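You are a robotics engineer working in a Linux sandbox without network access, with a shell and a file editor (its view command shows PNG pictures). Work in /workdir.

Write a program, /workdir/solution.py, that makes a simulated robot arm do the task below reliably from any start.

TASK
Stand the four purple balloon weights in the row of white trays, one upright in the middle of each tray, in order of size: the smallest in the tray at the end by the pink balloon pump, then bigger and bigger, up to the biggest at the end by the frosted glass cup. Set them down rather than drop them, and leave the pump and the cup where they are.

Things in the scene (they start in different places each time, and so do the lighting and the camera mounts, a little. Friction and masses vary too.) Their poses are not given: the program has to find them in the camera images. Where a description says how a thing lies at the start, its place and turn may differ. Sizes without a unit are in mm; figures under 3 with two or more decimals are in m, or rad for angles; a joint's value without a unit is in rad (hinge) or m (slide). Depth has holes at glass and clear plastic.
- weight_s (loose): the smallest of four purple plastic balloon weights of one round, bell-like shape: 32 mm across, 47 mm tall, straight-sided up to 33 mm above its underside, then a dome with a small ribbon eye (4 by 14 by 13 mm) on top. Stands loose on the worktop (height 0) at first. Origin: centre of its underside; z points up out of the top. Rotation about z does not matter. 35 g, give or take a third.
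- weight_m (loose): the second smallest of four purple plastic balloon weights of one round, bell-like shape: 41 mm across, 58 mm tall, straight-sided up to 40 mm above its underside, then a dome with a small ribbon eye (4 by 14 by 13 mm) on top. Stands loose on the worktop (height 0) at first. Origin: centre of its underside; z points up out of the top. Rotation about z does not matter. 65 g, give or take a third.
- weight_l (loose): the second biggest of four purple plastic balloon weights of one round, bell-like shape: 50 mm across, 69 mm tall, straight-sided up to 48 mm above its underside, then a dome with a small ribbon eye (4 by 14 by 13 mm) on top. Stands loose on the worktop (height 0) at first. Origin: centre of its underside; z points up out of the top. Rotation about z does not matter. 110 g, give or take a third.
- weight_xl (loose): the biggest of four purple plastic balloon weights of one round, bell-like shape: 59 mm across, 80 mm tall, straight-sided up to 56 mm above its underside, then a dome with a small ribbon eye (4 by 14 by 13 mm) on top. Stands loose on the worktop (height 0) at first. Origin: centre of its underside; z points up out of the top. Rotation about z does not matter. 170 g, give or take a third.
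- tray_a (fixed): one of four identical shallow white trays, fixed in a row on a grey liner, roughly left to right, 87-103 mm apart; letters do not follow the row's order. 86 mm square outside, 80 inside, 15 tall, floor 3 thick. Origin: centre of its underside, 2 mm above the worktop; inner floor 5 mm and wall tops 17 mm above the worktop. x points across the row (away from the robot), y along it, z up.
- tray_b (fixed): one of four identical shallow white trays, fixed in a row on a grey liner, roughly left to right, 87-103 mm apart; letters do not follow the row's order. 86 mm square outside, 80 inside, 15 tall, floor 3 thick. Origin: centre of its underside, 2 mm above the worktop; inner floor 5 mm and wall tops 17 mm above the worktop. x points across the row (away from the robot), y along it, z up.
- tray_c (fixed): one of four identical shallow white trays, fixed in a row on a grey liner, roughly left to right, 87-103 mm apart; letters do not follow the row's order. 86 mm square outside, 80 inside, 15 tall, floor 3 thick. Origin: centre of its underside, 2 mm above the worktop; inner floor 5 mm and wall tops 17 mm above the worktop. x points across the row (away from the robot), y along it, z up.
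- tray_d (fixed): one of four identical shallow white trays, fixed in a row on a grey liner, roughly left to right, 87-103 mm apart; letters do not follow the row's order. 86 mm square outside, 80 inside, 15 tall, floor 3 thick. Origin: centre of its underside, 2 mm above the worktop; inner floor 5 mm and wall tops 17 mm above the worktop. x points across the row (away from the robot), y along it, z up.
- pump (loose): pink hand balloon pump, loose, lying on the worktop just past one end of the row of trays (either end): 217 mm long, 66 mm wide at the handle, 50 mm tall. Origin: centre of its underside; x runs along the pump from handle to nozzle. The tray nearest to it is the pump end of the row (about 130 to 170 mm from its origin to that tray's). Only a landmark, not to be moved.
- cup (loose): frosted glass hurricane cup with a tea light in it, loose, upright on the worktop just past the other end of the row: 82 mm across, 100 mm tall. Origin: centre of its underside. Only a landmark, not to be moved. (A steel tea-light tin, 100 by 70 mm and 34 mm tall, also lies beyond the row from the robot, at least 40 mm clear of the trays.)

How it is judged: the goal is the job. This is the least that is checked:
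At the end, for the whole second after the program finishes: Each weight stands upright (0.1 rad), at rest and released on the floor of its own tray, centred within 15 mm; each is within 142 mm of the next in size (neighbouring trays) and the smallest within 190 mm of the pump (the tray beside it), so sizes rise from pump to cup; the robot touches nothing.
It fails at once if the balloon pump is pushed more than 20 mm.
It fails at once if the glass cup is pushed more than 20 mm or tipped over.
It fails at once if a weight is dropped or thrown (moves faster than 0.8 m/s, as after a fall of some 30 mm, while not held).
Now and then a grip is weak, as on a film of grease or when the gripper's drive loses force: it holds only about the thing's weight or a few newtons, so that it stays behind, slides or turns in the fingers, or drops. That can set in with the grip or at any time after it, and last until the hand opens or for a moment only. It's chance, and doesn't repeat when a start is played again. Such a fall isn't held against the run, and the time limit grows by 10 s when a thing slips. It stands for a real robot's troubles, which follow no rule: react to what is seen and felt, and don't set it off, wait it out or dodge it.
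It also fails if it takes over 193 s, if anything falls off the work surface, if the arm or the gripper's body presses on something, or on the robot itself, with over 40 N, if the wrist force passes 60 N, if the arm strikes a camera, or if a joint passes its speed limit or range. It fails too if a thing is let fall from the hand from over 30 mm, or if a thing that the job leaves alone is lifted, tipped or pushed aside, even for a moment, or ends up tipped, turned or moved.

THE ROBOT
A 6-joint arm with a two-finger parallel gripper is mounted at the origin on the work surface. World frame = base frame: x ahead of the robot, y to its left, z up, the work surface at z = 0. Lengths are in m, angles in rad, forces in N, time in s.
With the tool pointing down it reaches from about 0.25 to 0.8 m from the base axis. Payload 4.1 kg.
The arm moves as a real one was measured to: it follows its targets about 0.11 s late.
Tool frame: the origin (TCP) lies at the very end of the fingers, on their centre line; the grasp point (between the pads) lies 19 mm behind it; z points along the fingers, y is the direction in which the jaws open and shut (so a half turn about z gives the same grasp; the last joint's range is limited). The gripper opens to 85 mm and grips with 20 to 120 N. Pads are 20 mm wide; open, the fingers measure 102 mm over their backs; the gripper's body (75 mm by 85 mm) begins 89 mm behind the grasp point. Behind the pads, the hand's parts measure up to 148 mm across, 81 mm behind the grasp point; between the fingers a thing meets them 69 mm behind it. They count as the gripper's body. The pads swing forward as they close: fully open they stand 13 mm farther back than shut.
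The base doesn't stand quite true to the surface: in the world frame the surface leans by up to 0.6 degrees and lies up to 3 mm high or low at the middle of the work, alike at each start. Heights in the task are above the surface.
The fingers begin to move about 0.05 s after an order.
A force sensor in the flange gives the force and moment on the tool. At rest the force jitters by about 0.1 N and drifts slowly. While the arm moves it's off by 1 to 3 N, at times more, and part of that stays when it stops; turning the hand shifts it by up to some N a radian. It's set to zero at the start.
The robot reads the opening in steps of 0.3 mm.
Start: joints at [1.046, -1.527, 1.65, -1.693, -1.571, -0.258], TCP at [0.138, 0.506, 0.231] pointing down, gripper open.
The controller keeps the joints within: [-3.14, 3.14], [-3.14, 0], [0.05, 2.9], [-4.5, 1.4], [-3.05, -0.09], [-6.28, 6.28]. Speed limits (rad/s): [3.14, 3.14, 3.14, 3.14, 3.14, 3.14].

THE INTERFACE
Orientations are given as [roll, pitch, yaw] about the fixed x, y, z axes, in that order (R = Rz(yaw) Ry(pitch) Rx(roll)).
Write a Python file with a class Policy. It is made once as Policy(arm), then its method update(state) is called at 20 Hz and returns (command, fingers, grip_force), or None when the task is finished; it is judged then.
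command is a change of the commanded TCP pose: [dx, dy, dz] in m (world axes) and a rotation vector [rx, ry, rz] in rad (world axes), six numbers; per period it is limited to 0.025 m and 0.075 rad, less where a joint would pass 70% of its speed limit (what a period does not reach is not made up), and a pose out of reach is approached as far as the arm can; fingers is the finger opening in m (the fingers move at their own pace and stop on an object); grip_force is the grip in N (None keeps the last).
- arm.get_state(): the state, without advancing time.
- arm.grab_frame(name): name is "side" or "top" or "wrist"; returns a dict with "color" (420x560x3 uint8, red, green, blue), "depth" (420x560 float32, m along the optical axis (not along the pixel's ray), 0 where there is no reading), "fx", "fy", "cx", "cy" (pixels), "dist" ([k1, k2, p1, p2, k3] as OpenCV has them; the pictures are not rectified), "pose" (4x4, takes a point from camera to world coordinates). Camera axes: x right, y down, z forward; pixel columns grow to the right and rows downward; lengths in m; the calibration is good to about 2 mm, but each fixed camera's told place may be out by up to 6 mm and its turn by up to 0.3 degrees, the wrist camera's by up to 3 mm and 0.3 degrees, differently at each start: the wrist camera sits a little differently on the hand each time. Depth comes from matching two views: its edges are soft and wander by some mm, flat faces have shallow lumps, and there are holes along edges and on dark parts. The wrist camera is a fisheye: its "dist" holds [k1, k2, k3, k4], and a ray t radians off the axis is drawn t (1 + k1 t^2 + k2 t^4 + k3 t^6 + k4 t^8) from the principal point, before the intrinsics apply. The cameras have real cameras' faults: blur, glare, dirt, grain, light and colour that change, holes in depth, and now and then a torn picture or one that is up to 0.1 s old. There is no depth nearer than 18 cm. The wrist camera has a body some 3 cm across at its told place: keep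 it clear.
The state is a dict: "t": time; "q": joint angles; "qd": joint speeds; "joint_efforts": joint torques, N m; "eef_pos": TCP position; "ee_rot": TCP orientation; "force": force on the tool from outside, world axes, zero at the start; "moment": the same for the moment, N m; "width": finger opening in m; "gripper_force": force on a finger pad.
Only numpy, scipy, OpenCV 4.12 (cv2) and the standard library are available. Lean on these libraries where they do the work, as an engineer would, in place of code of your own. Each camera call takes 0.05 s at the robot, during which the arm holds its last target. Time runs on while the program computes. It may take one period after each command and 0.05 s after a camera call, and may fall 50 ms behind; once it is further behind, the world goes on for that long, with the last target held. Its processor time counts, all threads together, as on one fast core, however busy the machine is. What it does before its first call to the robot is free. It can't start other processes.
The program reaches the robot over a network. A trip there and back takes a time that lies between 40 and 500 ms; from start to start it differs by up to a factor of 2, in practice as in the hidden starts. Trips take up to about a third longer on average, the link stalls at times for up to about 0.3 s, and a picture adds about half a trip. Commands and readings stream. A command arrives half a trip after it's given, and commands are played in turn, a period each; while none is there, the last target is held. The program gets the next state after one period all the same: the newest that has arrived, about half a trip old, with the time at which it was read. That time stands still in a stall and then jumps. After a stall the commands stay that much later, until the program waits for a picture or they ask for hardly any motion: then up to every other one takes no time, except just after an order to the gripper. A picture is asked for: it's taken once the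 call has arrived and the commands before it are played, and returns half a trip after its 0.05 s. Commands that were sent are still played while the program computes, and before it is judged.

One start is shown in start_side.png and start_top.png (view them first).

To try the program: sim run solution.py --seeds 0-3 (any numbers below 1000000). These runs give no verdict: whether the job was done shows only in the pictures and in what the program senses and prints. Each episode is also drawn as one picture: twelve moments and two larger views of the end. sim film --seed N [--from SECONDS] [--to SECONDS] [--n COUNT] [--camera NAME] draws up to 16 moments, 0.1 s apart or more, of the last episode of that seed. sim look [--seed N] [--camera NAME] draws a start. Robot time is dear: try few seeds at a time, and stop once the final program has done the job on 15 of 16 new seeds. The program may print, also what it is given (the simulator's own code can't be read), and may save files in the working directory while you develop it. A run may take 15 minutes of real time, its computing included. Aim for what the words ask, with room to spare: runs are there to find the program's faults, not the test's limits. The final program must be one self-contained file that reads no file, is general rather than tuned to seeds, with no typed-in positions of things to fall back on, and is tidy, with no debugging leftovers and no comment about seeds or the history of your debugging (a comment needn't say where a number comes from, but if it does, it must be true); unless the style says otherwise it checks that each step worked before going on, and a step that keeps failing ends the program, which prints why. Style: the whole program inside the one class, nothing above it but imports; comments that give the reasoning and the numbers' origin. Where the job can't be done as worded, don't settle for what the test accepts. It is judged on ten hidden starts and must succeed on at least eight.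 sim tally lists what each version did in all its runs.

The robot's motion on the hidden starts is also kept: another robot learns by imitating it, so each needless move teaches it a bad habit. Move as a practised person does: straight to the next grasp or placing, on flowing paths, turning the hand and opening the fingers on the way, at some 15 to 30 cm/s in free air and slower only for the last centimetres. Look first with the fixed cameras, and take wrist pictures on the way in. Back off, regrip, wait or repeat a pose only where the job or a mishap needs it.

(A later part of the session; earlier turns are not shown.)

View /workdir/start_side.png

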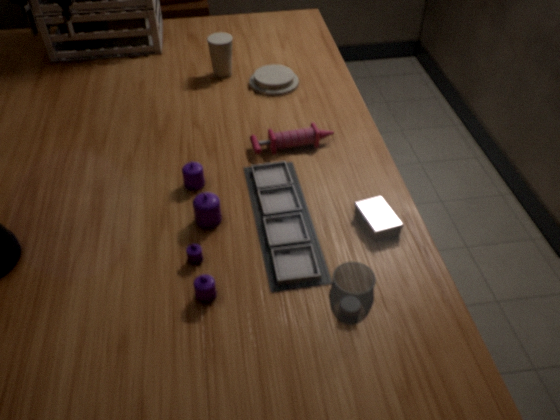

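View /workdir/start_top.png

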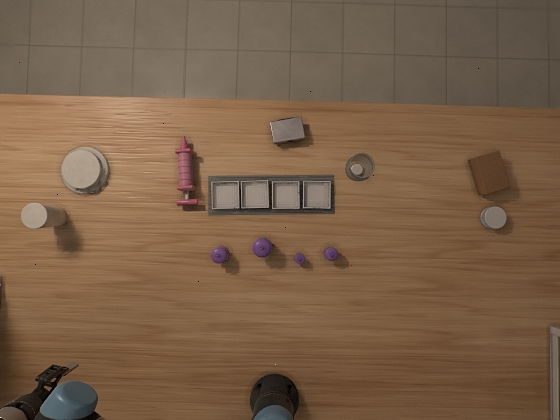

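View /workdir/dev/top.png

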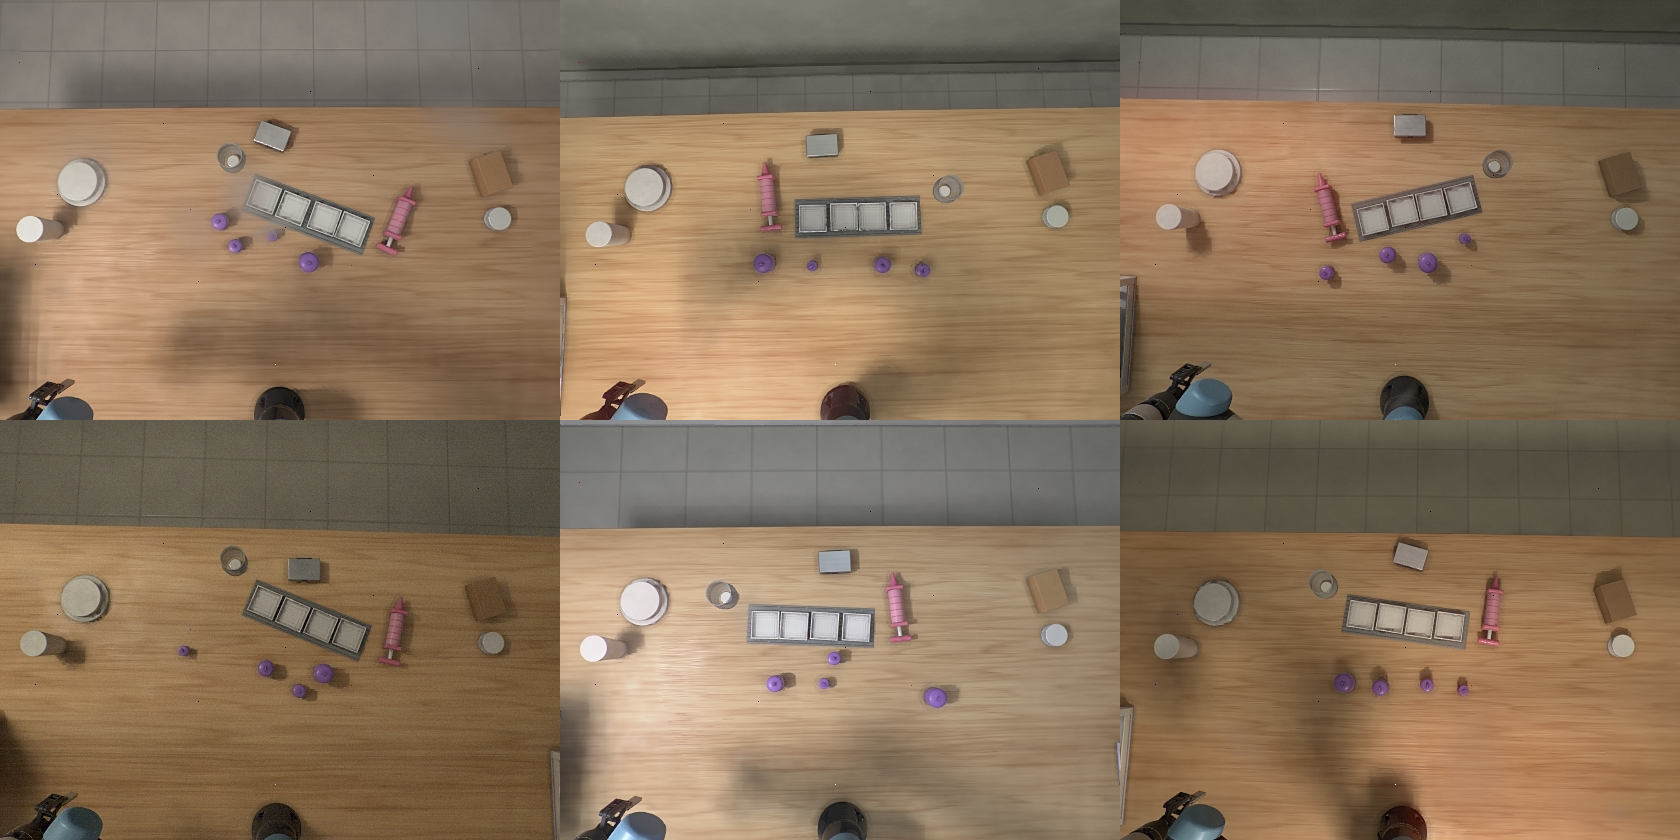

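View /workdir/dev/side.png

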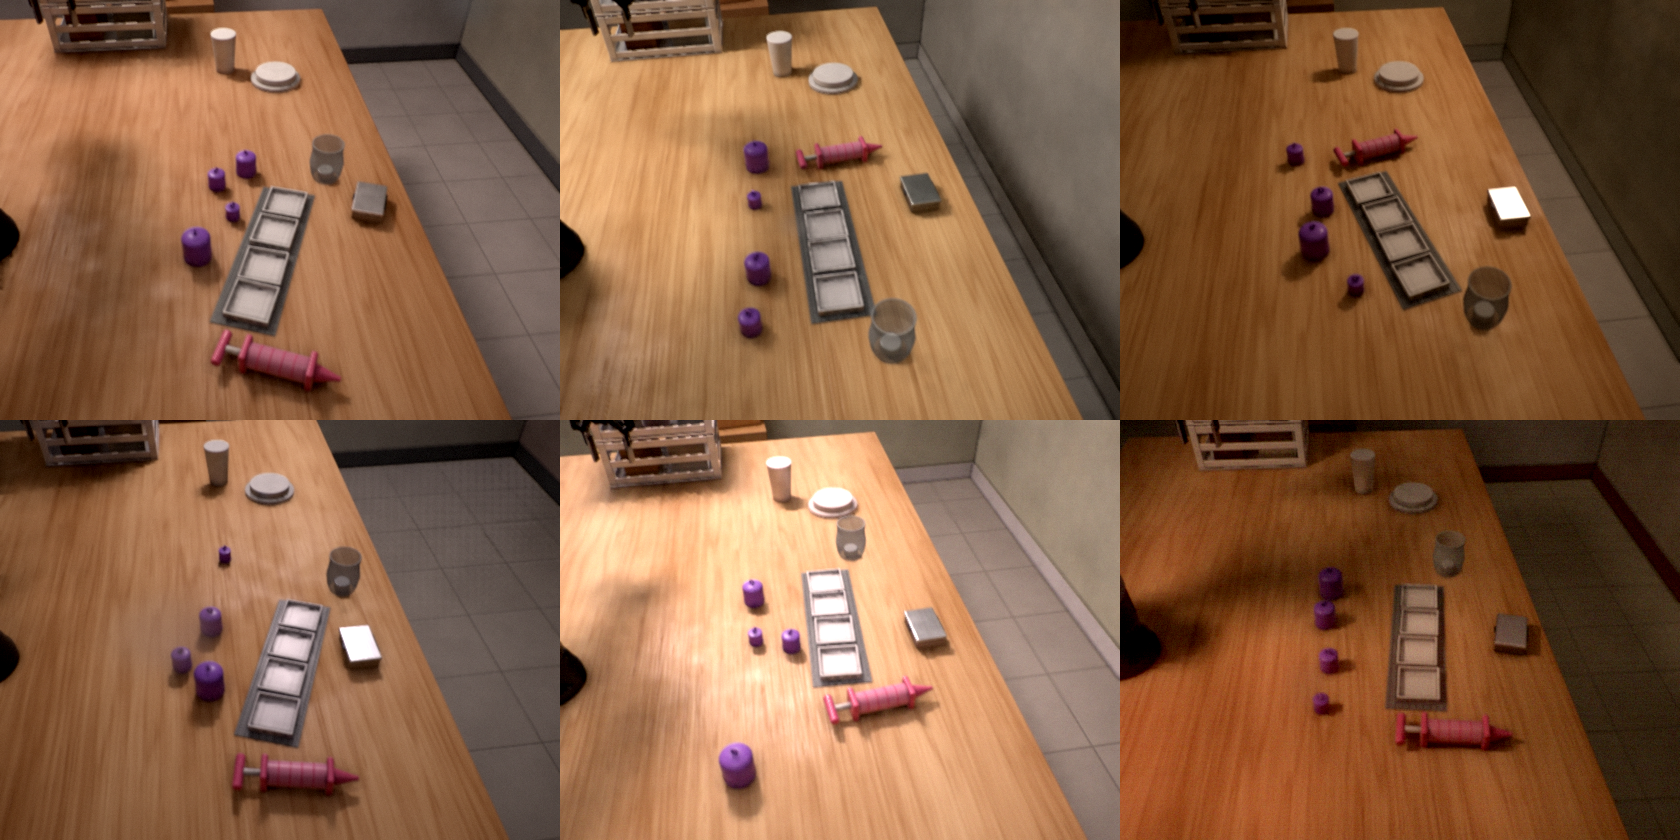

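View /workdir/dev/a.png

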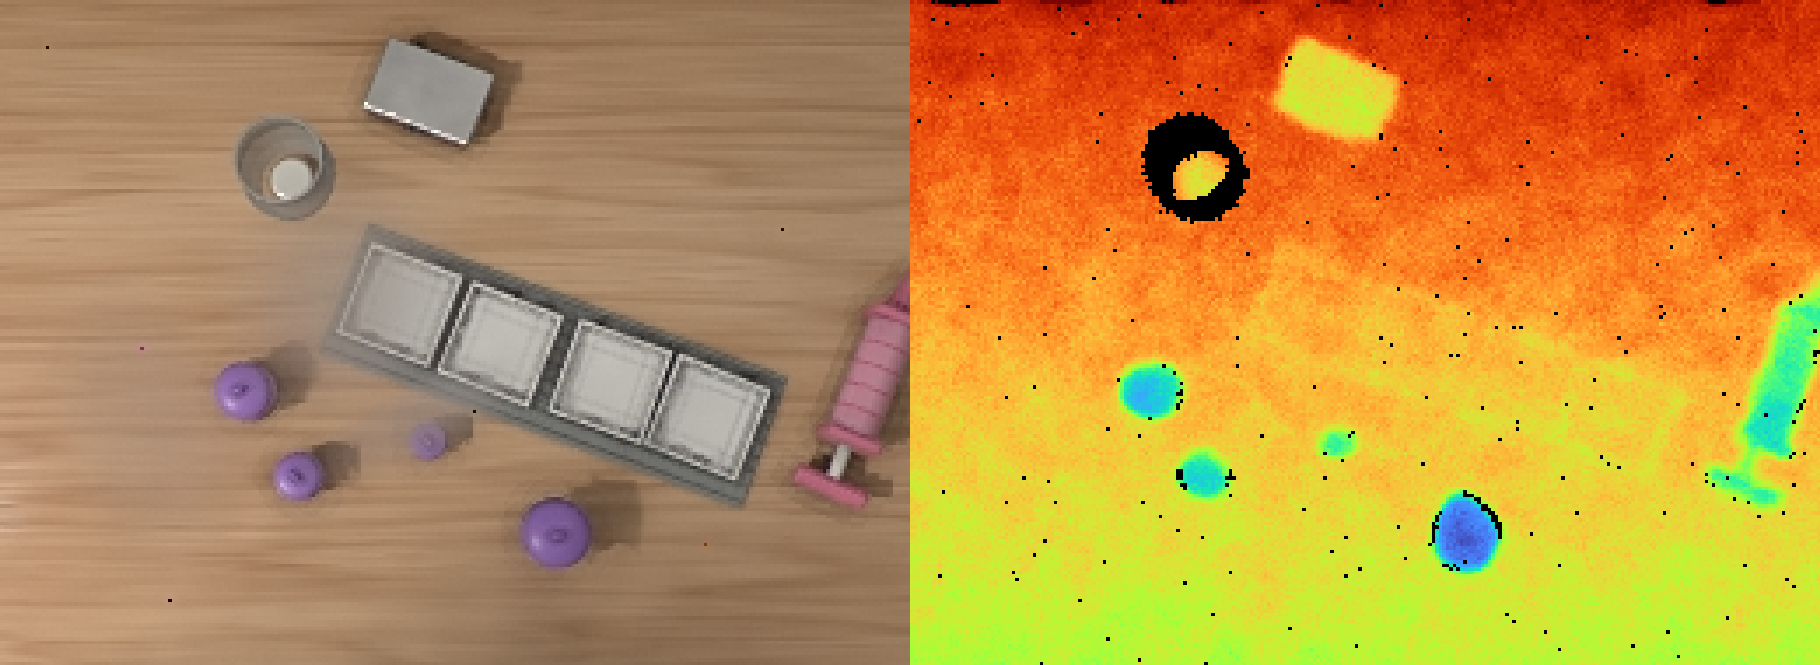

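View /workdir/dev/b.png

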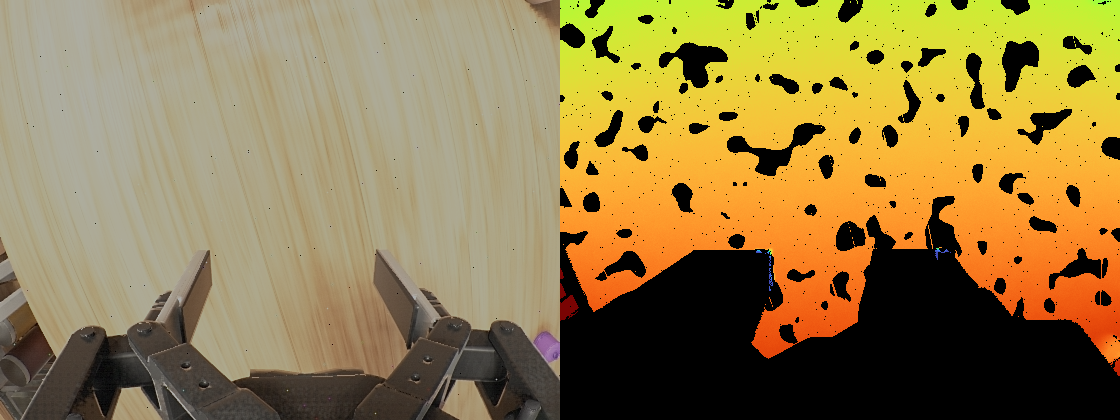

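```bash
cd /workdir; cat > dev/v2.py <<'E'
import pickle,glob,cv2,numpy as np
np.set_printoptions(precision=4,suppress=True,linewidth=150)
D=[pickle.load(open(f,'rb')) for f in sorted(glob.glob('dev/p_*.pkl'))]
def cloud(f,fish):
    v,u=np.mgrid[:420,:560]; p=np.stack([u,v],-1).reshape(-1,1,2).astype(float)
    K=np.array([[f['fx'],0,f['cx']],[0,f['fy'],f['cy']],[0,0,1]])
    n=(cv2.fisheye.undistortPoints if fish else cv2.undistortPoints)(p,K,f['dist']).reshape(420,560,2)
    r=np.dstack([n,np.ones((420,560))])*f['depth'][...,None]
    return r@f['pose'][:3,:3].T+f['pose'][:3,3]
rows=[]
for d in D:
    for n in ['top','side','wrist']:
        f=d[n][0];P=cloud(f,n=='wrist');m=(f['depth']>0)&(abs(P[...,2])<.03)&(P[...,0]>.2*(n!='wrist'))&(P[...,0]<.75)&(abs(P[...,1])<(.4 if n!='wrist' else .8))
        Q=P[m];c0=[.5,0] if n!='wrist' else [.14,.5];A=np.c_[Q[:,:2]-c0,np.ones(len(Q))];k=np.ones(len(Q),bool)
        for i in range(4):
            c=np.linalg.lstsq(A[k],Q[k,2],rcond=None)[0];e=Q[:,2]-A@c;k=abs(e)<2.5*e[k].std()
        print(n,c,e[k].std().round(4),end=' | ')
    print()
    c=cv2.GaussianBlur(d['top'][0]['color'].astype('f4'),(0,0),.6)[110:320,150:420]+8
    R,G,B=np.moveaxis(c,-1,0)
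    a=np.log(B/G);b=np.log(R/B)
    g=lambda x,lo,hi:cv2.applyColorMap((np.clip((x-lo)/(hi-lo),0,1)*255).astype('u1'),cv2.COLORMAP_TURBO)
    rows.append(np.vstack([g(a,-.6,.6),g(b,-.4,1),g(np.log(R/G),-.2,.8)]))
cv2.imwrite('dev/a.png',np.hstack(rows))
E
python3 dev/v2.py
```

View /workdir/dev/a.png

```text
top [-0.0032 -0.0075 -0.0017] 0.0032 | side [-0.0077 -0.0061 -0.0043] 0.0027 | wrist [-0.0068 -0.0127 -0.0017] 0.0008 | 
top [-0.004  -0.0024  0.0023] 0.0033 | side [-0.0077 -0.0086 -0.0034] 0.0027 | wrist [-0.0038 -0.0136 -0.0044] 0.0008 | 
top [-0.003  -0.0115  0.0015] 0.0033 | side [-0.0012 -0.0129 -0.0065] 0.0026 | wrist [-0.0051 -0.0134 -0.0029] 0.0009 | 
top [ 0.0011 -0.0084  0.0066] 0.0033 | side [ 0.0041 -0.007  -0.001 ] 0.0026 | wrist [-0.0004 -0.0132 -0.0057] 0.0008 | 
top [-0.0032 -0.0072 -0.003 ] 0.0032 | side [-0.0017 -0.0045  0.0045] 0.0025 | wrist [-0.0021 -0.0126 -0.0041] 0.0009 | 
top [-0.0045 -0.0082 -0.0072] 0.0034 | side [-0.0033 -0.0038  0.0006] 0.0028 | wrist [-0.004  -0.014  -0.0058] 0.0009 |
```

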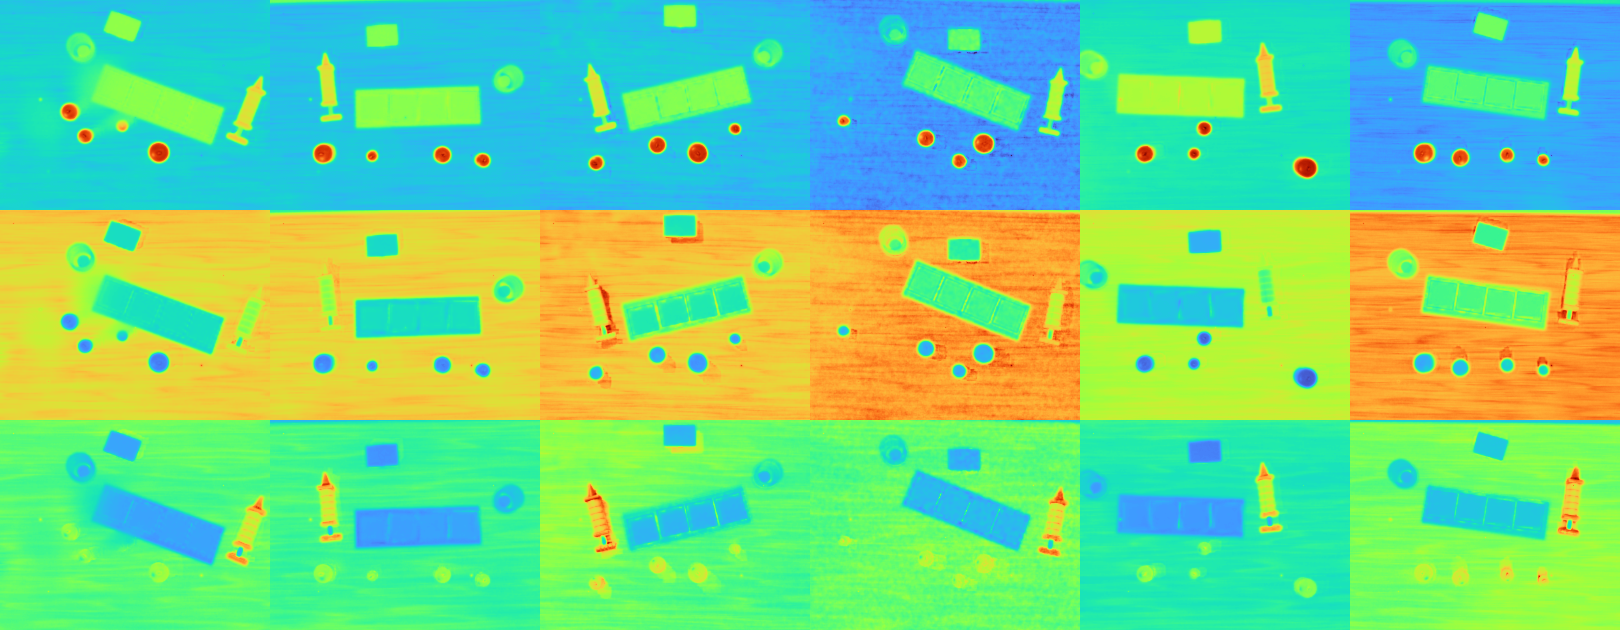

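```bash
cd /workdir; cat > dev/exp.py <<'E'
import numpy as np, pickle, time, cv2
from scipy.spatial.transform import Rotation as Ro
class Policy:
    def __init__(s, arm):
        s.arm=arm; s.g=None; s.log=[]; s.fr=[]; s.w=.085; s.F=20
    def update(s, st):
        s.st=st
        if s.g is None:
            s.p=st['eef_pos'].copy(); s.yaw=st['ee_rot'][2]; s.g=s.run()
        c=next(s.g,None)
        s.log.append((st,s.p.copy(),s.w))
        if c is None:
            pickle.dump((s.log,s.fr),open('/workdir/dev/e_%d.pkl'%int(time.time()*1000),'wb')); return None
        return c,s.w,s.F
    def mv(s,p,yaw,T):
        n=int(T*20);p0=s.p.copy();y0=s.yaw
        for i in range(1,n+1):
            t=i/n;k=t**3*(10-15*t+6*t*t);q=p0+(np.array(p)-p0)*k;y=y0+(yaw-y0)*k
            c=np.r_[q-s.p,0,0,y-s.yaw];s.p=q;s.yaw=y;yield c
    def wait(s,T):
        for i in range(int(T*20)): yield np.zeros(6)
    def pic(s,n):
        f=s.arm.grab_frame(n);f['name']=n;f['st']=s.arm.get_state();f['cmd']=s.p.copy();s.fr.append(f);return f
    def run(s):
        f=s.pic('top');c=cv2.GaussianBlur(f['color'].astype('f4'),(0,0),.7)+8
        m=((np.log(c[...,2]/c[...,1])>.15)&(c[...,2]>c[...,0]*.9)).astype('u1');m[330:]=0
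        n,l,S,C=cv2.connectedComponentsWithStats(m);o=np.argsort(-S[1:,4])[:4]+1
        K=np.array([[f['fx'],0,f['cx']],[0,f['fy'],f['cy']],[0,0,1]])
        def gr(uv,z):
            r=f['pose'][:3,:3]@np.r_[cv2.undistortPoints(np.array([[uv]],float),K,f['dist']).ravel(),1];t=f['pose'][:3,3];return t+r*(z-t[2])/r[2]
        W=[gr(C[i],.035) for i in o];print(W)
        y=np.pi/2
        w=W[1]
        yield from s.mv([w[0],w[1],.13],y,3); g=s.pic('wrist'); s.pic('wrist')
        # refine on wrist depth
        Kw=np.array([[g['fx'],0,g['cx']],[0,g['fy'],g['cy']],[0,0,1]])
        c=cv2.GaussianBlur(g['color'].astype('f4'),(0,0),1)+8
        m=((np.log(c[...,2]/c[...,1])>.15)&(c[...,2]>c[...,0]*.9)).astype('u1')
        n,l,S,C=cv2.connectedComponentsWithStats(m);b=[]
        for i in range(1,n):
            if S[i,4]<300: continue
            r=g['pose'][:3,:3]@np.r_[cv2.fisheye.undistortPoints(np.array([[C[i]]]),Kw,g['dist']).ravel(),1];t=g['pose'][:3,3];b.append(t+r*(.03-t[2])/r[2])
        w=min(b,key=lambda q:np.linalg.norm(q-w));print(w)
        yield from s.mv([w[0],w[1],.022],y,1.2); s.pic('wrist')
        s.w=0; yield from s.wait(1.5); s.pic('wrist')
        yield from s.mv([w[0],w[1],.072],y,.7); s.pic('wrist'); s.pic('side')
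        yield from s.mv([w[0],w[1],.026],y,.8)
        for i in range(24):
            if s.st['force'][2]>30: break
            s.p[2]-=.0003; yield np.array([0,0,-.0003,0,0,0])
        yield from s.wait(.6)
        s.w=.085; yield from s.wait(1); s.pic('wrist')
        yield from s.mv([w[0],w[1],.13],y,.8)
        yield from s.mv([.57,-.03,.075+.05],y,1.5); s.pic('wrist');s.pic('top');s.pic('side')
E
sim run dev/exp.py --seeds 1-2; cat > dev/v3.py <<'E'
import pickle,glob,cv2,numpy as np
np.set_printoptions(precision=4,suppress=True,linewidth=170)
ims=[]
for j,f in enumerate(sorted(glob.glob('dev/e_*.pkl'))):
    log,fr=pickle.load(open(f,'rb'))
    if j==0:
      for st,p,w in log[50:]: print('%.2f'%st['t'],p,st['eef_pos'],st['force'].round(1),w,'%.4f %.1f'%(st['width'],st['gripper_force']))
    W=[x for x in fr if x['name']=='wrist']
    for x in W: print(x['cmd'],x['st']['eef_pos'],x['pose'][:3,3],x['st']['t'])
    ims+= [W[i]['color'][...,::-1] for i in (0,2,4,6)]
cv2.imwrite('dev/a.png',np.vstack([np.hstack(ims[i:i+2]) for i in range(0,len(ims),2)]))
E
python3 dev/v3.py
```

View /workdir/dev/a.png

```text
seed 1: stopped at 11.61 s: the force at the wrist passed 60 N (11.61 s)
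  peaks (forces smoothed over 0.04 s; joint_speed as a share of its limit): {'wrist_N': 60.07, 'joint_speed': 0.46}
  printed:
    [array([0.44990071, 0.24862684, 0.035     ]), array([ 0.43850607, -0.11377719,  0.035     ]), array([ 0.41984165, -0.23629182,  0.035     ]), array([0.44001393, 0.10032757, 0.035     ])]
    [ 0.44088705 -0.12537942  0.03      ]
seed 2: ran (21.53 s)
  peaks (forces smoothed over 0.04 s; joint_speed as a share of its limit): {'wrist_N': 52.91, 'joint_speed': 0.33}
  printed:
    [array([ 0.48266178, -0.13601767,  0.035     ]), array([0.49566057, 0.04133132, 0.035     ]), array([ 0.42820803, -0.06135862,  0.035     ]), array([0.54537153, 0.29398989, 0.035     ])]
    [0.49101112 0.03616091 0.03      ]
seed 1 drawn, picture: /workdir/pics/film_8_1.png
seed 2 drawn, picture: /workdir/pics/film_8_2.png
2 run
2.95 [0.4862 0.0537 0.1327] [0.4029 0.1629 0.1564] [ 0.1 -0.3  0. ] 0.085 0.0851 0.0
3.00 [0.4888 0.0503 0.1319] [0.4123 0.1507 0.1538] [ 0.  -0.5  1. ] 0.085 0.0851 0.0
3.07 [0.4909 0.0475 0.1313] [0.4241 0.1352 0.1504] [-0.2  0.1  0. ] 0.085 0.0851 0.0
3.12 [0.4926 0.0453 0.1309] [0.4325 0.1242 0.148 ] [ 0.5  0.5 -0. ] 0.085 0.0851 0.0
3.17 [0.4938 0.0437 0.1305] [0.4403 0.1139 0.1458] [ 0.3  0.2 -0.2] 0.085 0.0851 0.0
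3.22 [0.4947 0.0426 0.1303] [0.4477 0.1042 0.1437] [ 0.4 -1.3 -0.3] 0.085 0.0851 0.0
3.27 [0.4952 0.0419 0.1301] [0.4545 0.0952 0.1417] [ 0.1 -0.5  0.2] 0.085 0.0851 0.0
3.33 [0.4955 0.0415 0.13  ] [0.4618 0.0857 0.1396] [ 0.9 -0.4  0.1] 0.085 0.0851 0.0
3.38 [0.4956 0.0414 0.13  ] [0.4675 0.0782 0.138 ] [ 0.3 -0.6  0.7] 0.085 0.0851 0.0
3.42 [0.4957 0.0413 0.13  ] [0.4726 0.0716 0.1366] [ 0.1 -0.9  0. ] 0.085 0.0851 0.0
3.48 [0.4957 0.0413 0.1299] [0.4771 0.0656 0.1353] [-0.2 -0.2  0.3] 0.085 0.0851 0.0
4.88 [0.4956 0.0413 0.1295] [0.4957 0.0413 0.13  ] [0.4 0.2 0.6] 0.085 0.0851 0.0
4.93 [0.4956 0.0412 0.1283] [0.4957 0.0413 0.13  ] [0.6 0.  0.6] 0.085 0.0851 0.0
4.98 [0.4955 0.0411 0.1262] [0.4957 0.0413 0.13  ] [0.4 0.1 0.2] 0.085 0.0851 0.0
5.05 [0.4954 0.041  0.123 ] [0.4957 0.0413 0.13  ] [0.3 0.2 0.7] 0.085 0.0851 0.0
5.10 [0.4952 0.0408 0.1188] [0.4957 0.0413 0.13  ] [0.6 0.1 0.5] 0.085 0.0851 0.0
5.15 [0.495  0.0405 0.1136] [0.4957 0.0413 0.13  ] [0.4 0.1 0.5] 0.085 0.0851 0.0
5.20 [0.4947 0.0402 0.1073] [0.4957 0.0413 0.13  ] [0.5 0.5 0.3] 0.085 0.0851 0.0
5.25 [0.4944 0.0399 0.1003] [0.4957 0.0413 0.13  ] [0.4 0.2 0.6] 0.085 0.0851 0.0
5.30 [0.494  0.0395 0.0926] [0.4957 0.0413 0.13  ] [0.5 0.3 0.5] 0.085 0.0851 0.0
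5.35 [0.4937 0.0391 0.0844] [0.4957 0.0413 0.13  ] [0.3 0.3 0.8] 0.085 0.0851 0.0
5.40 [0.4933 0.0387 0.076 ] [0.4957 0.0413 0.1299] [0.3 0.3 0.8] 0.085 0.0851 0.0
5.45 [0.493  0.0383 0.0676] [0.4957 0.0413 0.1295] [0.4 0.2 0.6] 0.085 0.0851 0.0
5.50 [0.4926 0.038  0.0594] [0.4957 0.0413 0.1286] [-0.3  0.   0.8] 0.085 0.0851 0.0
5.55 [0.4923 0.0376 0.0517] [0.4956 0.0412 0.1269] [-0.2 -0.1  0.8] 0.085 0.0851 0.0
5.60 [0.492  0.0372 0.0447] [0.4956 0.041  0.1244] [0.3 0.4 0.7] 0.085 0.0851 0.0
5.67 [0.4917 0.0369 0.0384] [0.4954 0.0408 0.1193] [ 0.5 -0.2  0.5] 0.085 0.0851 0.0
5.72 [0.4915 0.0367 0.0332] [0.4952 0.0406 0.1144] [ 0.6 -0.4  1.1] 0.085 0.0851 0.0
5.72 [0.4913 0.0365 0.029 ] [0.4952 0.0405 0.1134] [ 0.8 -0.1  1.4] 0.085 0.0851 0.0
5.78 [0.4912 0.0363 0.0258] [0.4949 0.0402 0.1075] [ 0.4 -0.3  1.1] 0.085 0.0851 0.0
5.83 [0.4911 0.0362 0.0237] [0.4946 0.0399 0.1012] [ 0.2 -0.4  1.5] 0.085 0.0851 0.0
5.84 [0.491  0.0362 0.0225] [0.4945 0.0398 0.0989] [0.1 0.  1. ] 0.085 0.0851 0.0
5.87 [0.491  0.0362 0.0221] [0.4944 0.0396 0.0953] [-0.1 -1.3  0.9] 0.085 0.0851 0.0
5.92 [0.491  0.0362 0.022 ] [0.4941 0.0393 0.0876] [-0.4 -0.3  0.6] 0.085 0.0851 0.0
6.07 [0.491  0.0362 0.022 ] [0.4929 0.0381 0.0631] [-0.6 -0.   0.8] 0 0.0851 0.0
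6.77 [0.491  0.0362 0.022 ] [0.491  0.0362 0.022 ] [-0.1  0.  -0. ] 0 0.0851 0.0
6.82 [0.491  0.0362 0.022 ] [0.491  0.0362 0.022 ] [-0.1  0.2  0.2] 0 0.0851 0.0
6.87 [0.491  0.0362 0.022 ] [0.491  0.0362 0.022 ] [-0.1 -0.2  0.3] 0 0.0851 0.0
6.92 [0.491  0.0362 0.022 ] [0.491  0.0362 0.022 ] [0.1 0.  0.3] 0 0.0851 0.0
6.94 [0.491  0.0362 0.022 ] [0.491  0.0362 0.022 ] [-0.2  0.1  0.2] 0 0.0851 0.0
6.99 [0.491  0.0362 0.022 ] [0.491  0.0362 0.022 ] [-0.3 -0.1  0.4] 0 0.0851 0.0
7.04 [0.491  0.0362 0.022 ] [0.491  0.0362 0.022 ] [-0.1 -0.4  0. ] 0 0.0851 0.0
7.13 [0.491  0.0362 0.022 ] [0.491  0.0362 0.022 ] [-0.3 -0.2  0.2] 0 0.0851 0.0
7.19 [0.491  0.0362 0.022 ] [0.491  0.0362 0.022 ] [ 0.1 -0.1  0.2] 0 0.0851 0.0
7.24 [0.491  0.0362 0.022 ] [0.491  0.0362 0.022 ] [-0.2 -0.2  0.1] 0 0.0792 0.0
7.29 [0.491  0.0362 0.022 ] [0.491  0.0362 0.022 ] [-0.4 -0.   0. ] 0 0.0717 0.0
7.34 [0.491  0.0362 0.022 ] [0.491  0.0362 0.022 ] [-0.6  0.1 -0.1] 0 0.0640 0.0
7.39 [0.491  0.0362 0.022 ] [0.491  0.0362 0.022 ] [-0.5  0.1  0.2] 0 0.0565 0.0
7.44 [0.491  0.0362 0.022 ] [0.491  0.0362 0.022 ] [-0.3  0.8 13.3] 0 0.0491 8.5
7.49 [0.491  0.0362 0.022 ] [0.4913 0.0361 0.0223] [-1.5  0.4  5.2] 0 0.0483 20.0
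7.54 [0.491  0.0362 0.022 ] [0.4913 0.0361 0.0223] [-1.4  0.3  4.8] 0 0.0483 20.1
7.58 [0.491  0.0362 0.022 ] [0.4913 0.0361 0.0223] [-1.2  0.5  4.9] 0 0.0483 20.1
7.63 [0.491  0.0362 0.022 ] [0.4913 0.0361 0.0223] [-1.4  0.3  4.7] 0 0.0483 20.1
7.67 [0.491  0.0362 0.022 ] [0.4913 0.0361 0.0223] [-1.3  0.2  5. ] 0 0.0483 20.1
7.72 [0.491  0.0362 0.022 ] [0.4913 0.0361 0.0223] [-1.2  0.4  5. ] 0 0.0483 20.1
7.78 [0.491  0.0362 0.022 ] [0.4913 0.0361 0.0223] [-1.1  0.4  4.9] 0 0.0483 20.1
7.83 [0.491  0.0362 0.022 ] [0.4913 0.0361 0.0223] [-1.2  0.3  4.9] 0 0.0483 20.1
7.88 [0.491  0.0362 0.022 ] [0.4913 0.0361 0.0223] [-1.4  0.2  4.8] 0 0.0483 20.1
7.93 [0.491  0.0362 0.022 ] [0.4913 0.0361 0.0223] [-1.4  0.2  5.1] 0 0.0483 20.1
7.98 [0.491  0.0362 0.022 ] [0.4913 0.0361 0.0223] [-1.2  0.4  4.8] 0 0.0483 20.1
8.03 [0.491  0.0362 0.022 ] [0.4913 0.0361 0.0223] [-1.3  0.4  5.2] 0 0.0483 20.1
8.03 [0.491  0.0362 0.022 ] [0.4913 0.0361 0.0223] [-1.3  0.4  5.2] 0 0.0483 20.1
8.08 [0.491  0.0362 0.022 ] [0.4913 0.0361 0.0223] [-1.5  0.5  5. ] 0 0.0483 20.1
8.13 [0.491  0.0362 0.022 ] [0.4913 0.0361 0.0223] [-1.4  0.4  4.9] 0 0.0483 20.1
8.18 [0.491  0.0362 0.0222] [0.4913 0.0361 0.0223] [-1.3  0.1  4.9] 0 0.0483 20.1
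9.03 [0.491  0.0362 0.0232] [0.4913 0.0361 0.0223] [-1.4  0.3  4.9] 0 0.0483 20.1
9.07 [0.491  0.0362 0.0255] [0.4913 0.0361 0.0223] [-1.5  0.4  5.2] 0 0.0483 20.1
9.12 [0.491  0.0362 0.0292] [0.4913 0.0361 0.0223] [-1.1  0.2  4.9] 0 0.0483 20.1
9.18 [0.491  0.0362 0.0343] [0.4913 0.0361 0.0223] [-1.2  0.4  4.9] 0 0.0483 20.1
9.22 [0.491  0.0362 0.0404] [0.4913 0.0361 0.0223] [-1.   0.2  4.6] 0 0.0483 20.1
9.29 [0.491  0.0362 0.047 ] [0.4913 0.0361 0.0223] [-1.2  0.2  4.8] 0 0.0483 20.1
9.34 [0.491  0.0362 0.0536] [0.4913 0.0361 0.0223] [-1.3  0.3  4.9] 0 0.0483 20.1
9.39 [0.491  0.0362 0.0597] [0.4913 0.0361 0.0223] [-1.   0.3  5. ] 0 0.0483 20.1
9.44 [0.491  0.0362 0.0648] [0.4913 0.0361 0.0223] [-1.2  0.2  4.9] 0 0.0483 20.1
9.49 [0.491  0.0362 0.0685] [0.4913 0.0361 0.0223] [-0.8  0.2  3.3] 0 0.0483 20.0
9.55 [0.491  0.0362 0.0708] [0.4911 0.0362 0.0225] [-0.9  0.1 -1.3] 0 0.0483 20.8
9.60 [0.491  0.0362 0.0718] [0.4909 0.0362 0.0231] [-0.3 -0.1 -1.8] 0 0.0483 20.8
9.62 [0.491  0.0362 0.072 ] [0.4908 0.0362 0.0235] [-0.4  0.2 -1.6] 0 0.0483 20.8
9.62 [0.491  0.0362 0.0719] [0.4908 0.0362 0.0235] [-0.4  0.2 -1.6] 0 0.0483 20.8
11.16 [0.491  0.0362 0.0713] [0.4909 0.0362 0.0719] [ 0.2 -0.3 -1.7] 0 0.0483 20.8
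11.22 [0.491  0.0362 0.0698] [0.4909 0.0362 0.0719] [ 0.2  0.  -1.9] 0 0.0483 20.8
11.27 [0.491  0.0362 0.0672] [0.4909 0.0362 0.0719] [ 0.5 -0.5 -1.9] 0 0.0483 20.8
11.32 [0.491  0.0362 0.0637] [0.4909 0.0362 0.0719] [ 0.4 -0.1 -1.6] 0 0.0483 20.8
11.36 [0.491  0.0362 0.0593] [0.4909 0.0362 0.0719] [ 0.2 -0.5 -1.8] 0 0.0483 20.8
11.41 [0.491  0.0362 0.0543] [0.4909 0.0362 0.0719] [ 0.2 -0.2 -1.7] 0 0.0483 20.8
11.45 [0.491  0.0362 0.049 ] [0.4909 0.0362 0.0719] [ 0.3 -0.5 -2.1] 0 0.0483 20.8
11.45 [0.491  0.0362 0.0437] [0.4909 0.0362 0.0719] [ 0.3 -0.5 -2.1] 0 0.0483 20.8
11.50 [0.491  0.0362 0.0387] [0.4909 0.0362 0.0719] [ 0.2 -0.6 -1.7] 0 0.0483 20.8
11.55 [0.491  0.0362 0.0343] [0.4909 0.0362 0.0719] [ 0.4 -0.1 -1.7] 0 0.0483 20.8
11.65 [0.491  0.0362 0.0308] [0.4909 0.0362 0.0719] [ 0.2 -0.6 -1.5] 0 0.0483 20.8
11.69 [0.491  0.0362 0.0282] [0.491  0.0362 0.0719] [ 0.3 -0.7 -1.4] 0 0.0483 20.8
11.72 [0.491  0.0362 0.0267] [0.491  0.0362 0.0717] [ 0.7 -0.4 -1.3] 0 0.0483 20.8
11.77 [0.491  0.0362 0.0261] [0.491  0.0362 0.0712] [ 0.6 -0.1 -0.6] 0 0.0483 20.8
11.85 [0.491  0.0362 0.026 ] [0.4911 0.0362 0.0686] [ 0.8 -0.2 -0.2] 0 0.0483 20.8
11.90 [0.491  0.0362 0.0257] [0.4911 0.0362 0.0657] [ 0.2 -0.2  0.3] 0 0.0483 20.8
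11.96 [0.491  0.0362 0.0254] [0.4911 0.0361 0.0614] [0.6 0.2 0.3] 0 0.0483 20.8
12.01 [0.491  0.0362 0.0251] [0.4911 0.0361 0.0569] [ 0.4 -0.5 -0.1] 0 0.0483 20.8
12.06 [0.491  0.0362 0.0248] [0.4911 0.0362 0.0519] [-0.  -0.2 -1. ] 0 0.0483 20.8
12.11 [0.491  0.0362 0.0245] [0.491  0.0362 0.0468] [-0.1  0.5 -1.3] 0 0.0483 20.8
12.16 [0.491  0.0362 0.0242] [0.491  0.0362 0.0417] [ 0.1  0.4 -0.9] 0 0.0483 20.8
12.20 [0.491  0.0362 0.0239] [0.4909 0.0362 0.0379] [ 0.4 -0.7 -1.2] 0 0.0483 20.8
12.25 [0.491  0.0362 0.0236] [0.4909 0.0362 0.0338] [ 0.6 -0.  -1.4] 0 0.0483 20.8
12.30 [0.491  0.0362 0.0233] [0.4908 0.0362 0.0306] [ 0.7  0.2 -0.8] 0 0.0483 20.8
12.30 [0.491  0.0362 0.023 ] [0.4908 0.0362 0.0306] [ 0.7  0.2 -0.8] 0 0.0483 20.8
12.34 [0.491  0.0362 0.0227] [0.4909 0.0362 0.0288] [ 0.8 -0.5 -0.9] 0 0.0483 20.8
12.39 [0.491  0.0362 0.0224] [0.4908 0.0362 0.0272] [ 0.1 -0.1 -0.8] 0 0.0483 20.8
12.50 [0.491  0.0362 0.0221] [0.4909 0.0362 0.0257] [ 0.4 -0.6 -1.2] 0 0.0483 20.8
12.54 [0.491  0.0362 0.0218] [0.4909 0.0362 0.0253] [ 0.2 -0.2 -0.8] 0 0.0483 20.8
12.58 [0.491  0.0362 0.0215] [0.4909 0.0362 0.0251] [ 0.1 -0.4 -1.1] 0 0.0483 20.8
12.63 [0.491  0.0362 0.0212] [0.4909 0.0362 0.0248] [-0.1 -0.8 -0.7] 0 0.0483 20.8
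12.72 [0.491  0.0362 0.0209] [0.4909 0.0362 0.0244] [ 0.1 -0.5 -0.4] 0 0.0483 20.8
12.77 [0.491  0.0362 0.0206] [0.4909 0.0362 0.0241] [ 0.1 -0.2 -0.5] 0 0.0483 20.8
12.78 [0.491  0.0362 0.0203] [0.4909 0.0362 0.024 ] [ 0.1 -0.  -0.7] 0 0.0483 20.8
12.78 [0.491  0.0362 0.02  ] [0.4909 0.0362 0.024 ] [ 0.1 -0.  -0.7] 0 0.0483 20.8
12.83 [0.491  0.0362 0.0197] [0.4909 0.0362 0.0237] [-0.4 -0.2 -0.1] 0 0.0483 20.8
12.88 [0.491  0.0362 0.0194] [0.4909 0.0362 0.0234] [-0.1 -0.1 -0.5] 0 0.0483 20.8
13.01 [0.491  0.0362 0.0191] [0.4909 0.0362 0.0226] [ 0.1 -0.1 -0.8] 0 0.0483 20.8
13.06 [0.491  0.0362 0.0188] [0.491  0.0362 0.0223] [-0.9 -0.   4.9] 0 0.0483 21.3
13.11 [0.491  0.0362 0.0188] [0.4912 0.0361 0.0223] [-1.7 -0.1  8.9] 0 0.0483 21.6
13.16 [0.491  0.0362 0.0188] [0.4913 0.0361 0.0223] [-3.   0.2 11.2] 0 0.0483 21.8
13.21 [0.491  0.0362 0.0188] [0.4914 0.0361 0.0222] [-3.9  0.3 15.2] 0 0.0483 22.1
13.26 [0.491  0.0362 0.0188] [0.4915 0.0361 0.0222] [-5.1  0.8 20.1] 0 0.0483 22.5
13.28 [0.491  0.0362 0.0188] [0.4916 0.0361 0.0221] [-5.2  1.  21.7] 0 0.0483 22.6
13.28 [0.491  0.0362 0.0188] [0.4916 0.0361 0.0221] [-5.2  1.  21.7] 0 0.0483 22.6
13.32 [0.491  0.0362 0.0188] [0.4918 0.036  0.0221] [-6.3  0.8 26.1] 0 0.0483 23.0
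13.38 [0.491  0.0362 0.0188] [0.4919 0.036  0.022 ] [-7.2  0.9 30.6] 0 0.0483 23.4
13.51 [0.491  0.0362 0.0188] [0.4923 0.036  0.0218] [-12.2   1.7  43. ] 0 0.0483 24.5
13.57 [0.491  0.0362 0.0188] [0.4926 0.0359 0.0217] [-12.    2.   46.6] 0 0.0483 24.8
13.62 [0.491  0.0362 0.0188] [0.4927 0.0359 0.0216] [-14.4   2.2  52.1] 0 0.0483 25.4
13.66 [0.491  0.0362 0.0188] [0.4928 0.0359 0.0216] [-11.8   2.3  51.3] 0 0.0483 25.3
13.71 [0.491  0.0362 0.0188] [0.493  0.0359 0.0216] [-12.6   2.1  52. ] 0.085 0.0483 25.4
13.76 [0.491  0.0362 0.0188] [0.493  0.0359 0.0215] [-11.9   2.   50.3] 0.085 0.0483 25.4
13.80 [0.491  0.0362 0.0188] [0.493  0.0359 0.0215] [-12.2   2.1  50.2] 0.085 0.0483 25.4
13.85 [0.491  0.0362 0.0188] [0.493  0.0359 0.0215] [-12.3   1.9  50.4] 0.085 0.0483 25.4
13.91 [0.491  0.0362 0.0188] [0.493  0.0359 0.0215] [-12.2   2.1  50.2] 0.085 0.0483 25.4
13.96 [0.491  0.0362 0.0188] [0.493  0.0359 0.0215] [-11.9   2.5  50.3] 0.085 0.0483 25.4
14.01 [0.491  0.0362 0.0188] [0.493  0.0359 0.0215] [-12.2   2.   50.2] 0.085 0.0483 25.4
14.01 [0.491  0.0362 0.0188] [0.493  0.0359 0.0215] [-12.2   2.   50.2] 0.085 0.0483 25.4
14.02 [0.491  0.0362 0.0188] [0.493  0.0359 0.0215] [-12.1   1.9  50.3] 0.085 0.0483 25.4
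14.07 [0.491  0.0362 0.0188] [0.493  0.0359 0.0215] [-12.    2.1  50.3] 0.085 0.0483 25.4
14.12 [0.491  0.0362 0.0188] [0.493  0.0359 0.0215] [-12.1   2.2  50.1] 0.085 0.0483 25.4
14.22 [0.491  0.0362 0.0188] [0.493  0.0359 0.0215] [-12.    2.   50.3] 0.085 0.0483 25.4
14.28 [0.491  0.0362 0.0188] [0.492  0.036  0.0203] [-0.6  0.3 -0.6] 0.085 0.0542 0.0
14.33 [0.491  0.0362 0.0188] [0.4912 0.0362 0.0192] [0.2 1.  0.3] 0.085 0.0617 0.0
14.40 [0.491  0.0362 0.0188] [0.491  0.0362 0.0189] [0.4 0.2 0.6] 0.085 0.0717 0.0
14.45 [0.491  0.0362 0.0188] [0.491  0.0362 0.0188] [0.4 0.4 0.7] 0.085 0.0792 0.0
14.50 [0.491  0.0362 0.0188] [0.491  0.0362 0.0188] [ 0.3 -0.   0.5] 0.085 0.0846 0.0
14.55 [0.491  0.0362 0.0188] [0.491  0.0362 0.0188] [0.3 0.3 0.3] 0.085 0.0851 0.0
14.60 [0.491  0.0362 0.0188] [0.491  0.0362 0.0188] [0.6 0.4 0.4] 0.085 0.0851 0.0
14.63 [0.491  0.0362 0.0188] [0.491  0.0362 0.0188] [0.5 0.2 0.6] 0.085 0.0851 0.0
14.68 [0.491  0.0362 0.019 ] [0.491  0.0362 0.0188] [0.5 0.3 0.4] 0.085 0.0851 0.0
15.46 [0.491  0.0362 0.0206] [0.491  0.0362 0.0188] [0.4 0.6 0.3] 0.085 0.0851 0.0
15.47 [0.491  0.0362 0.0242] [0.491  0.0362 0.0188] [0.5 0.4 0.6] 0.085 0.0851 0.0
15.47 [0.491  0.0362 0.0303] [0.491  0.0362 0.0188] [0.5 0.4 0.6] 0.085 0.0851 0.0
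15.52 [0.491  0.0362 0.0388] [0.491  0.0362 0.0188] [0.3 0.3 0.8] 0.085 0.0851 0.0
15.57 [0.491  0.0362 0.0494] [0.491  0.0362 0.0188] [0.4 0.8 0.6] 0.085 0.0851 0.0
15.69 [0.491  0.0362 0.0615] [0.491  0.0362 0.0188] [0.5 0.5 0.5] 0.085 0.0851 0.0
15.76 [0.491  0.0362 0.0744] [0.491  0.0362 0.0188] [0.4 0.6 0.6] 0.085 0.0851 0.0
15.81 [0.491  0.0362 0.0873] [0.491  0.0362 0.0188] [0.6 0.4 0.2] 0.085 0.0851 0.0
15.83 [0.491  0.0362 0.0994] [0.491  0.0362 0.0188] [0.5 0.4 0.6] 0.085 0.0851 0.0
15.85 [0.491  0.0362 0.11  ] [0.491  0.0362 0.0188] [0.2 0.4 0.7] 0.085 0.0851 0.0
15.90 [0.491  0.0362 0.1185] [0.491  0.0362 0.0188] [0.5 0.7 0.4] 0.085 0.0851 0.0
15.95 [0.491  0.0362 0.1246] [0.4909 0.0362 0.0191] [0.4 0.2 0.3] 0.085 0.0851 0.0
16.02 [0.491  0.0362 0.1282] [0.4909 0.0362 0.021 ] [ 0.1 -0.6  0.8] 0.085 0.0851 0.0
16.07 [0.491  0.0362 0.1298] [0.4909 0.0362 0.0233] [ 0.   0.4 -1.3] 0.085 0.0851 0.0
16.16 [0.491  0.0362 0.13  ] [0.4907 0.0362 0.0325] [ 0.1 -0.2 -1.7] 0.085 0.0851 0.0
16.20 [0.491  0.0361 0.13  ] [0.4908 0.0362 0.0393] [ 0.2 -0.9 -1.8] 0.085 0.0851 0.0
16.25 [0.4912 0.036  0.13  ] [0.4909 0.0362 0.0494] [ 0.3  0.1 -1. ] 0.085 0.0851 0.0
16.30 [0.4917 0.0356 0.13  ] [0.491  0.0361 0.0609] [ 0.6  0.9 -0.4] 0.085 0.0851 0.0
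16.32 [0.4925 0.0349 0.1299] [0.4911 0.0361 0.067 ] [ 0.3  0.2 -0.6] 0.085 0.0851 0.0
16.38 [0.4938 0.0338 0.1298] [0.4913 0.0361 0.0795] [ 0.4 -0.4 -0.3] 0.085 0.0851 0.0
16.43 [0.4956 0.0323 0.1297] [0.4914 0.0361 0.0917] [0.6 0.5 0.1] 0.085 0.0851 0.0
16.47 [0.4979 0.0304 0.1296] [0.4915 0.0361 0.1011] [ 0.4 -1.4  0.2] 0.085 0.0851 0.0
16.52 [0.5006 0.0281 0.1294] [0.4915 0.0361 0.1108] [-0.  -0.9  0.5] 0.085 0.0851 0.0
16.57 [0.5039 0.0254 0.1292] [0.4915 0.0361 0.1186] [-0.2  0.2  0.9] 0.085 0.0851 0.0
16.66 [0.5076 0.0223 0.129 ] [0.4914 0.0361 0.127 ] [0.9 0.  0.3] 0.085 0.0851 0.0
16.72 [0.5117 0.0189 0.1287] [0.4913 0.0361 0.129 ] [ 0.4 -0.5 -0.2] 0.085 0.0851 0.0
16.77 [0.5161 0.0152 0.1284] [0.4912 0.0361 0.1297] [ 0.  -0.6 -0.4] 0.085 0.0851 0.0
16.79 [0.5207 0.0113 0.1281] [0.4912 0.0361 0.1298] [ 0.1 -0.7 -0.7] 0.085 0.0851 0.0
16.79 [0.5256 0.0072 0.1278] [0.4912 0.0361 0.1298] [ 0.1 -0.7 -0.7] 0.085 0.0851 0.0
16.79 [0.5305 0.0031 0.1275] [0.4912 0.0361 0.1298] [ 0.1 -0.7 -0.7] 0.085 0.0851 0.0
16.96 [ 0.5354 -0.001   0.1272] [0.4929 0.0346 0.1299] [ 0.   0.4 -0.4] 0.085 0.0851 0.0
17.01 [ 0.5403 -0.0051  0.1269] [0.4943 0.0335 0.1298] [ 0.3  0.7 -0.9] 0.085 0.0851 0.0
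17.05 [ 0.5449 -0.009   0.1266] [0.4958 0.0322 0.1297] [-0.4  0.4 -0.1] 0.085 0.0851 0.0
17.09 [ 0.5493 -0.0127  0.1263] [0.4976 0.0307 0.1296] [0.  0.6 0. ] 0.085 0.0851 0.0
17.14 [ 0.5534 -0.0161  0.126 ] [0.4993 0.0293 0.1296] [-0.2  0.2 -0.5] 0.085 0.0851 0.0
17.19 [ 0.5571 -0.0192  0.1258] [0.5002 0.0285 0.1294] [-0.8  0.7 -0.4] 0.085 0.0851 0.0
17.19 [ 0.5604 -0.0219  0.1256] [0.5002 0.0285 0.1294] [-0.8  0.7 -0.4] 0.085 0.0851 0.0
17.30 [ 0.5631 -0.0243  0.1254] [0.5048 0.0247 0.1292] [-0.5  0.7  0.1] 0.085 0.0851 0.0
17.35 [ 0.5654 -0.0262  0.1253] [0.5083 0.0217 0.129 ] [-0.6  1.4  0.2] 0.085 0.0851 0.0
17.40 [ 0.5672 -0.0277  0.1252] [0.5123 0.0184 0.1287] [-0.5  0.7 -0.5] 0.085 0.0851 0.0
17.46 [ 0.5685 -0.0287  0.1251] [0.5174 0.0141 0.1284] [ 0.1  0.9 -1. ] 0.085 0.0851 0.0
17.51 [ 0.5693 -0.0294  0.125 ] [0.5221 0.0103 0.1281] [ 0.1  0.5 -0.5] 0.085 0.0851 0.0
17.54 [ 0.5698 -0.0298  0.125 ] [0.5252 0.0076 0.1279] [-0.4  0.8  0. ] 0.085 0.0851 0.0
17.59 [ 0.57  -0.03   0.125] [0.5301 0.0035 0.1276] [1.1 0.3 0.2] 0.085 0.0851 0.0
17.64 [ 0.57  -0.03   0.125] [ 0.5349 -0.0006  0.1273] [-0.7  0.2 -0.2] 0.085 0.0851 0.0
17.71 [ 0.57  -0.03   0.125] [ 0.5413 -0.0059  0.1269] [-0.  -0.5 -0.3] 0.085 0.0851 0.0
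[0.4957 0.0413 0.13  ] [0.4957 0.0413 0.13  ] [0.4907 0.116  0.3191] 4.1833
[0.4957 0.0413 0.13  ] [0.4957 0.0413 0.13  ] [0.491  0.1156 0.319 ] 4.85
[0.491  0.0362 0.022 ] [0.491  0.0362 0.022 ] [0.4864 0.1104 0.2122] 6.7167
[0.491  0.0362 0.022 ] [0.4913 0.0361 0.0223] [0.4864 0.1104 0.2113] 8.9917
[0.491  0.0362 0.072 ] [0.491  0.0362 0.0719] [0.4864 0.1104 0.2588] 10.4667
[0.491  0.0362 0.0188] [0.491  0.0362 0.0188] [0.4863 0.1104 0.2078] 15.4083
[ 0.57  -0.03   0.125] [ 0.57  -0.03   0.125] [0.5648 0.0446 0.314 ] 18.4667
```

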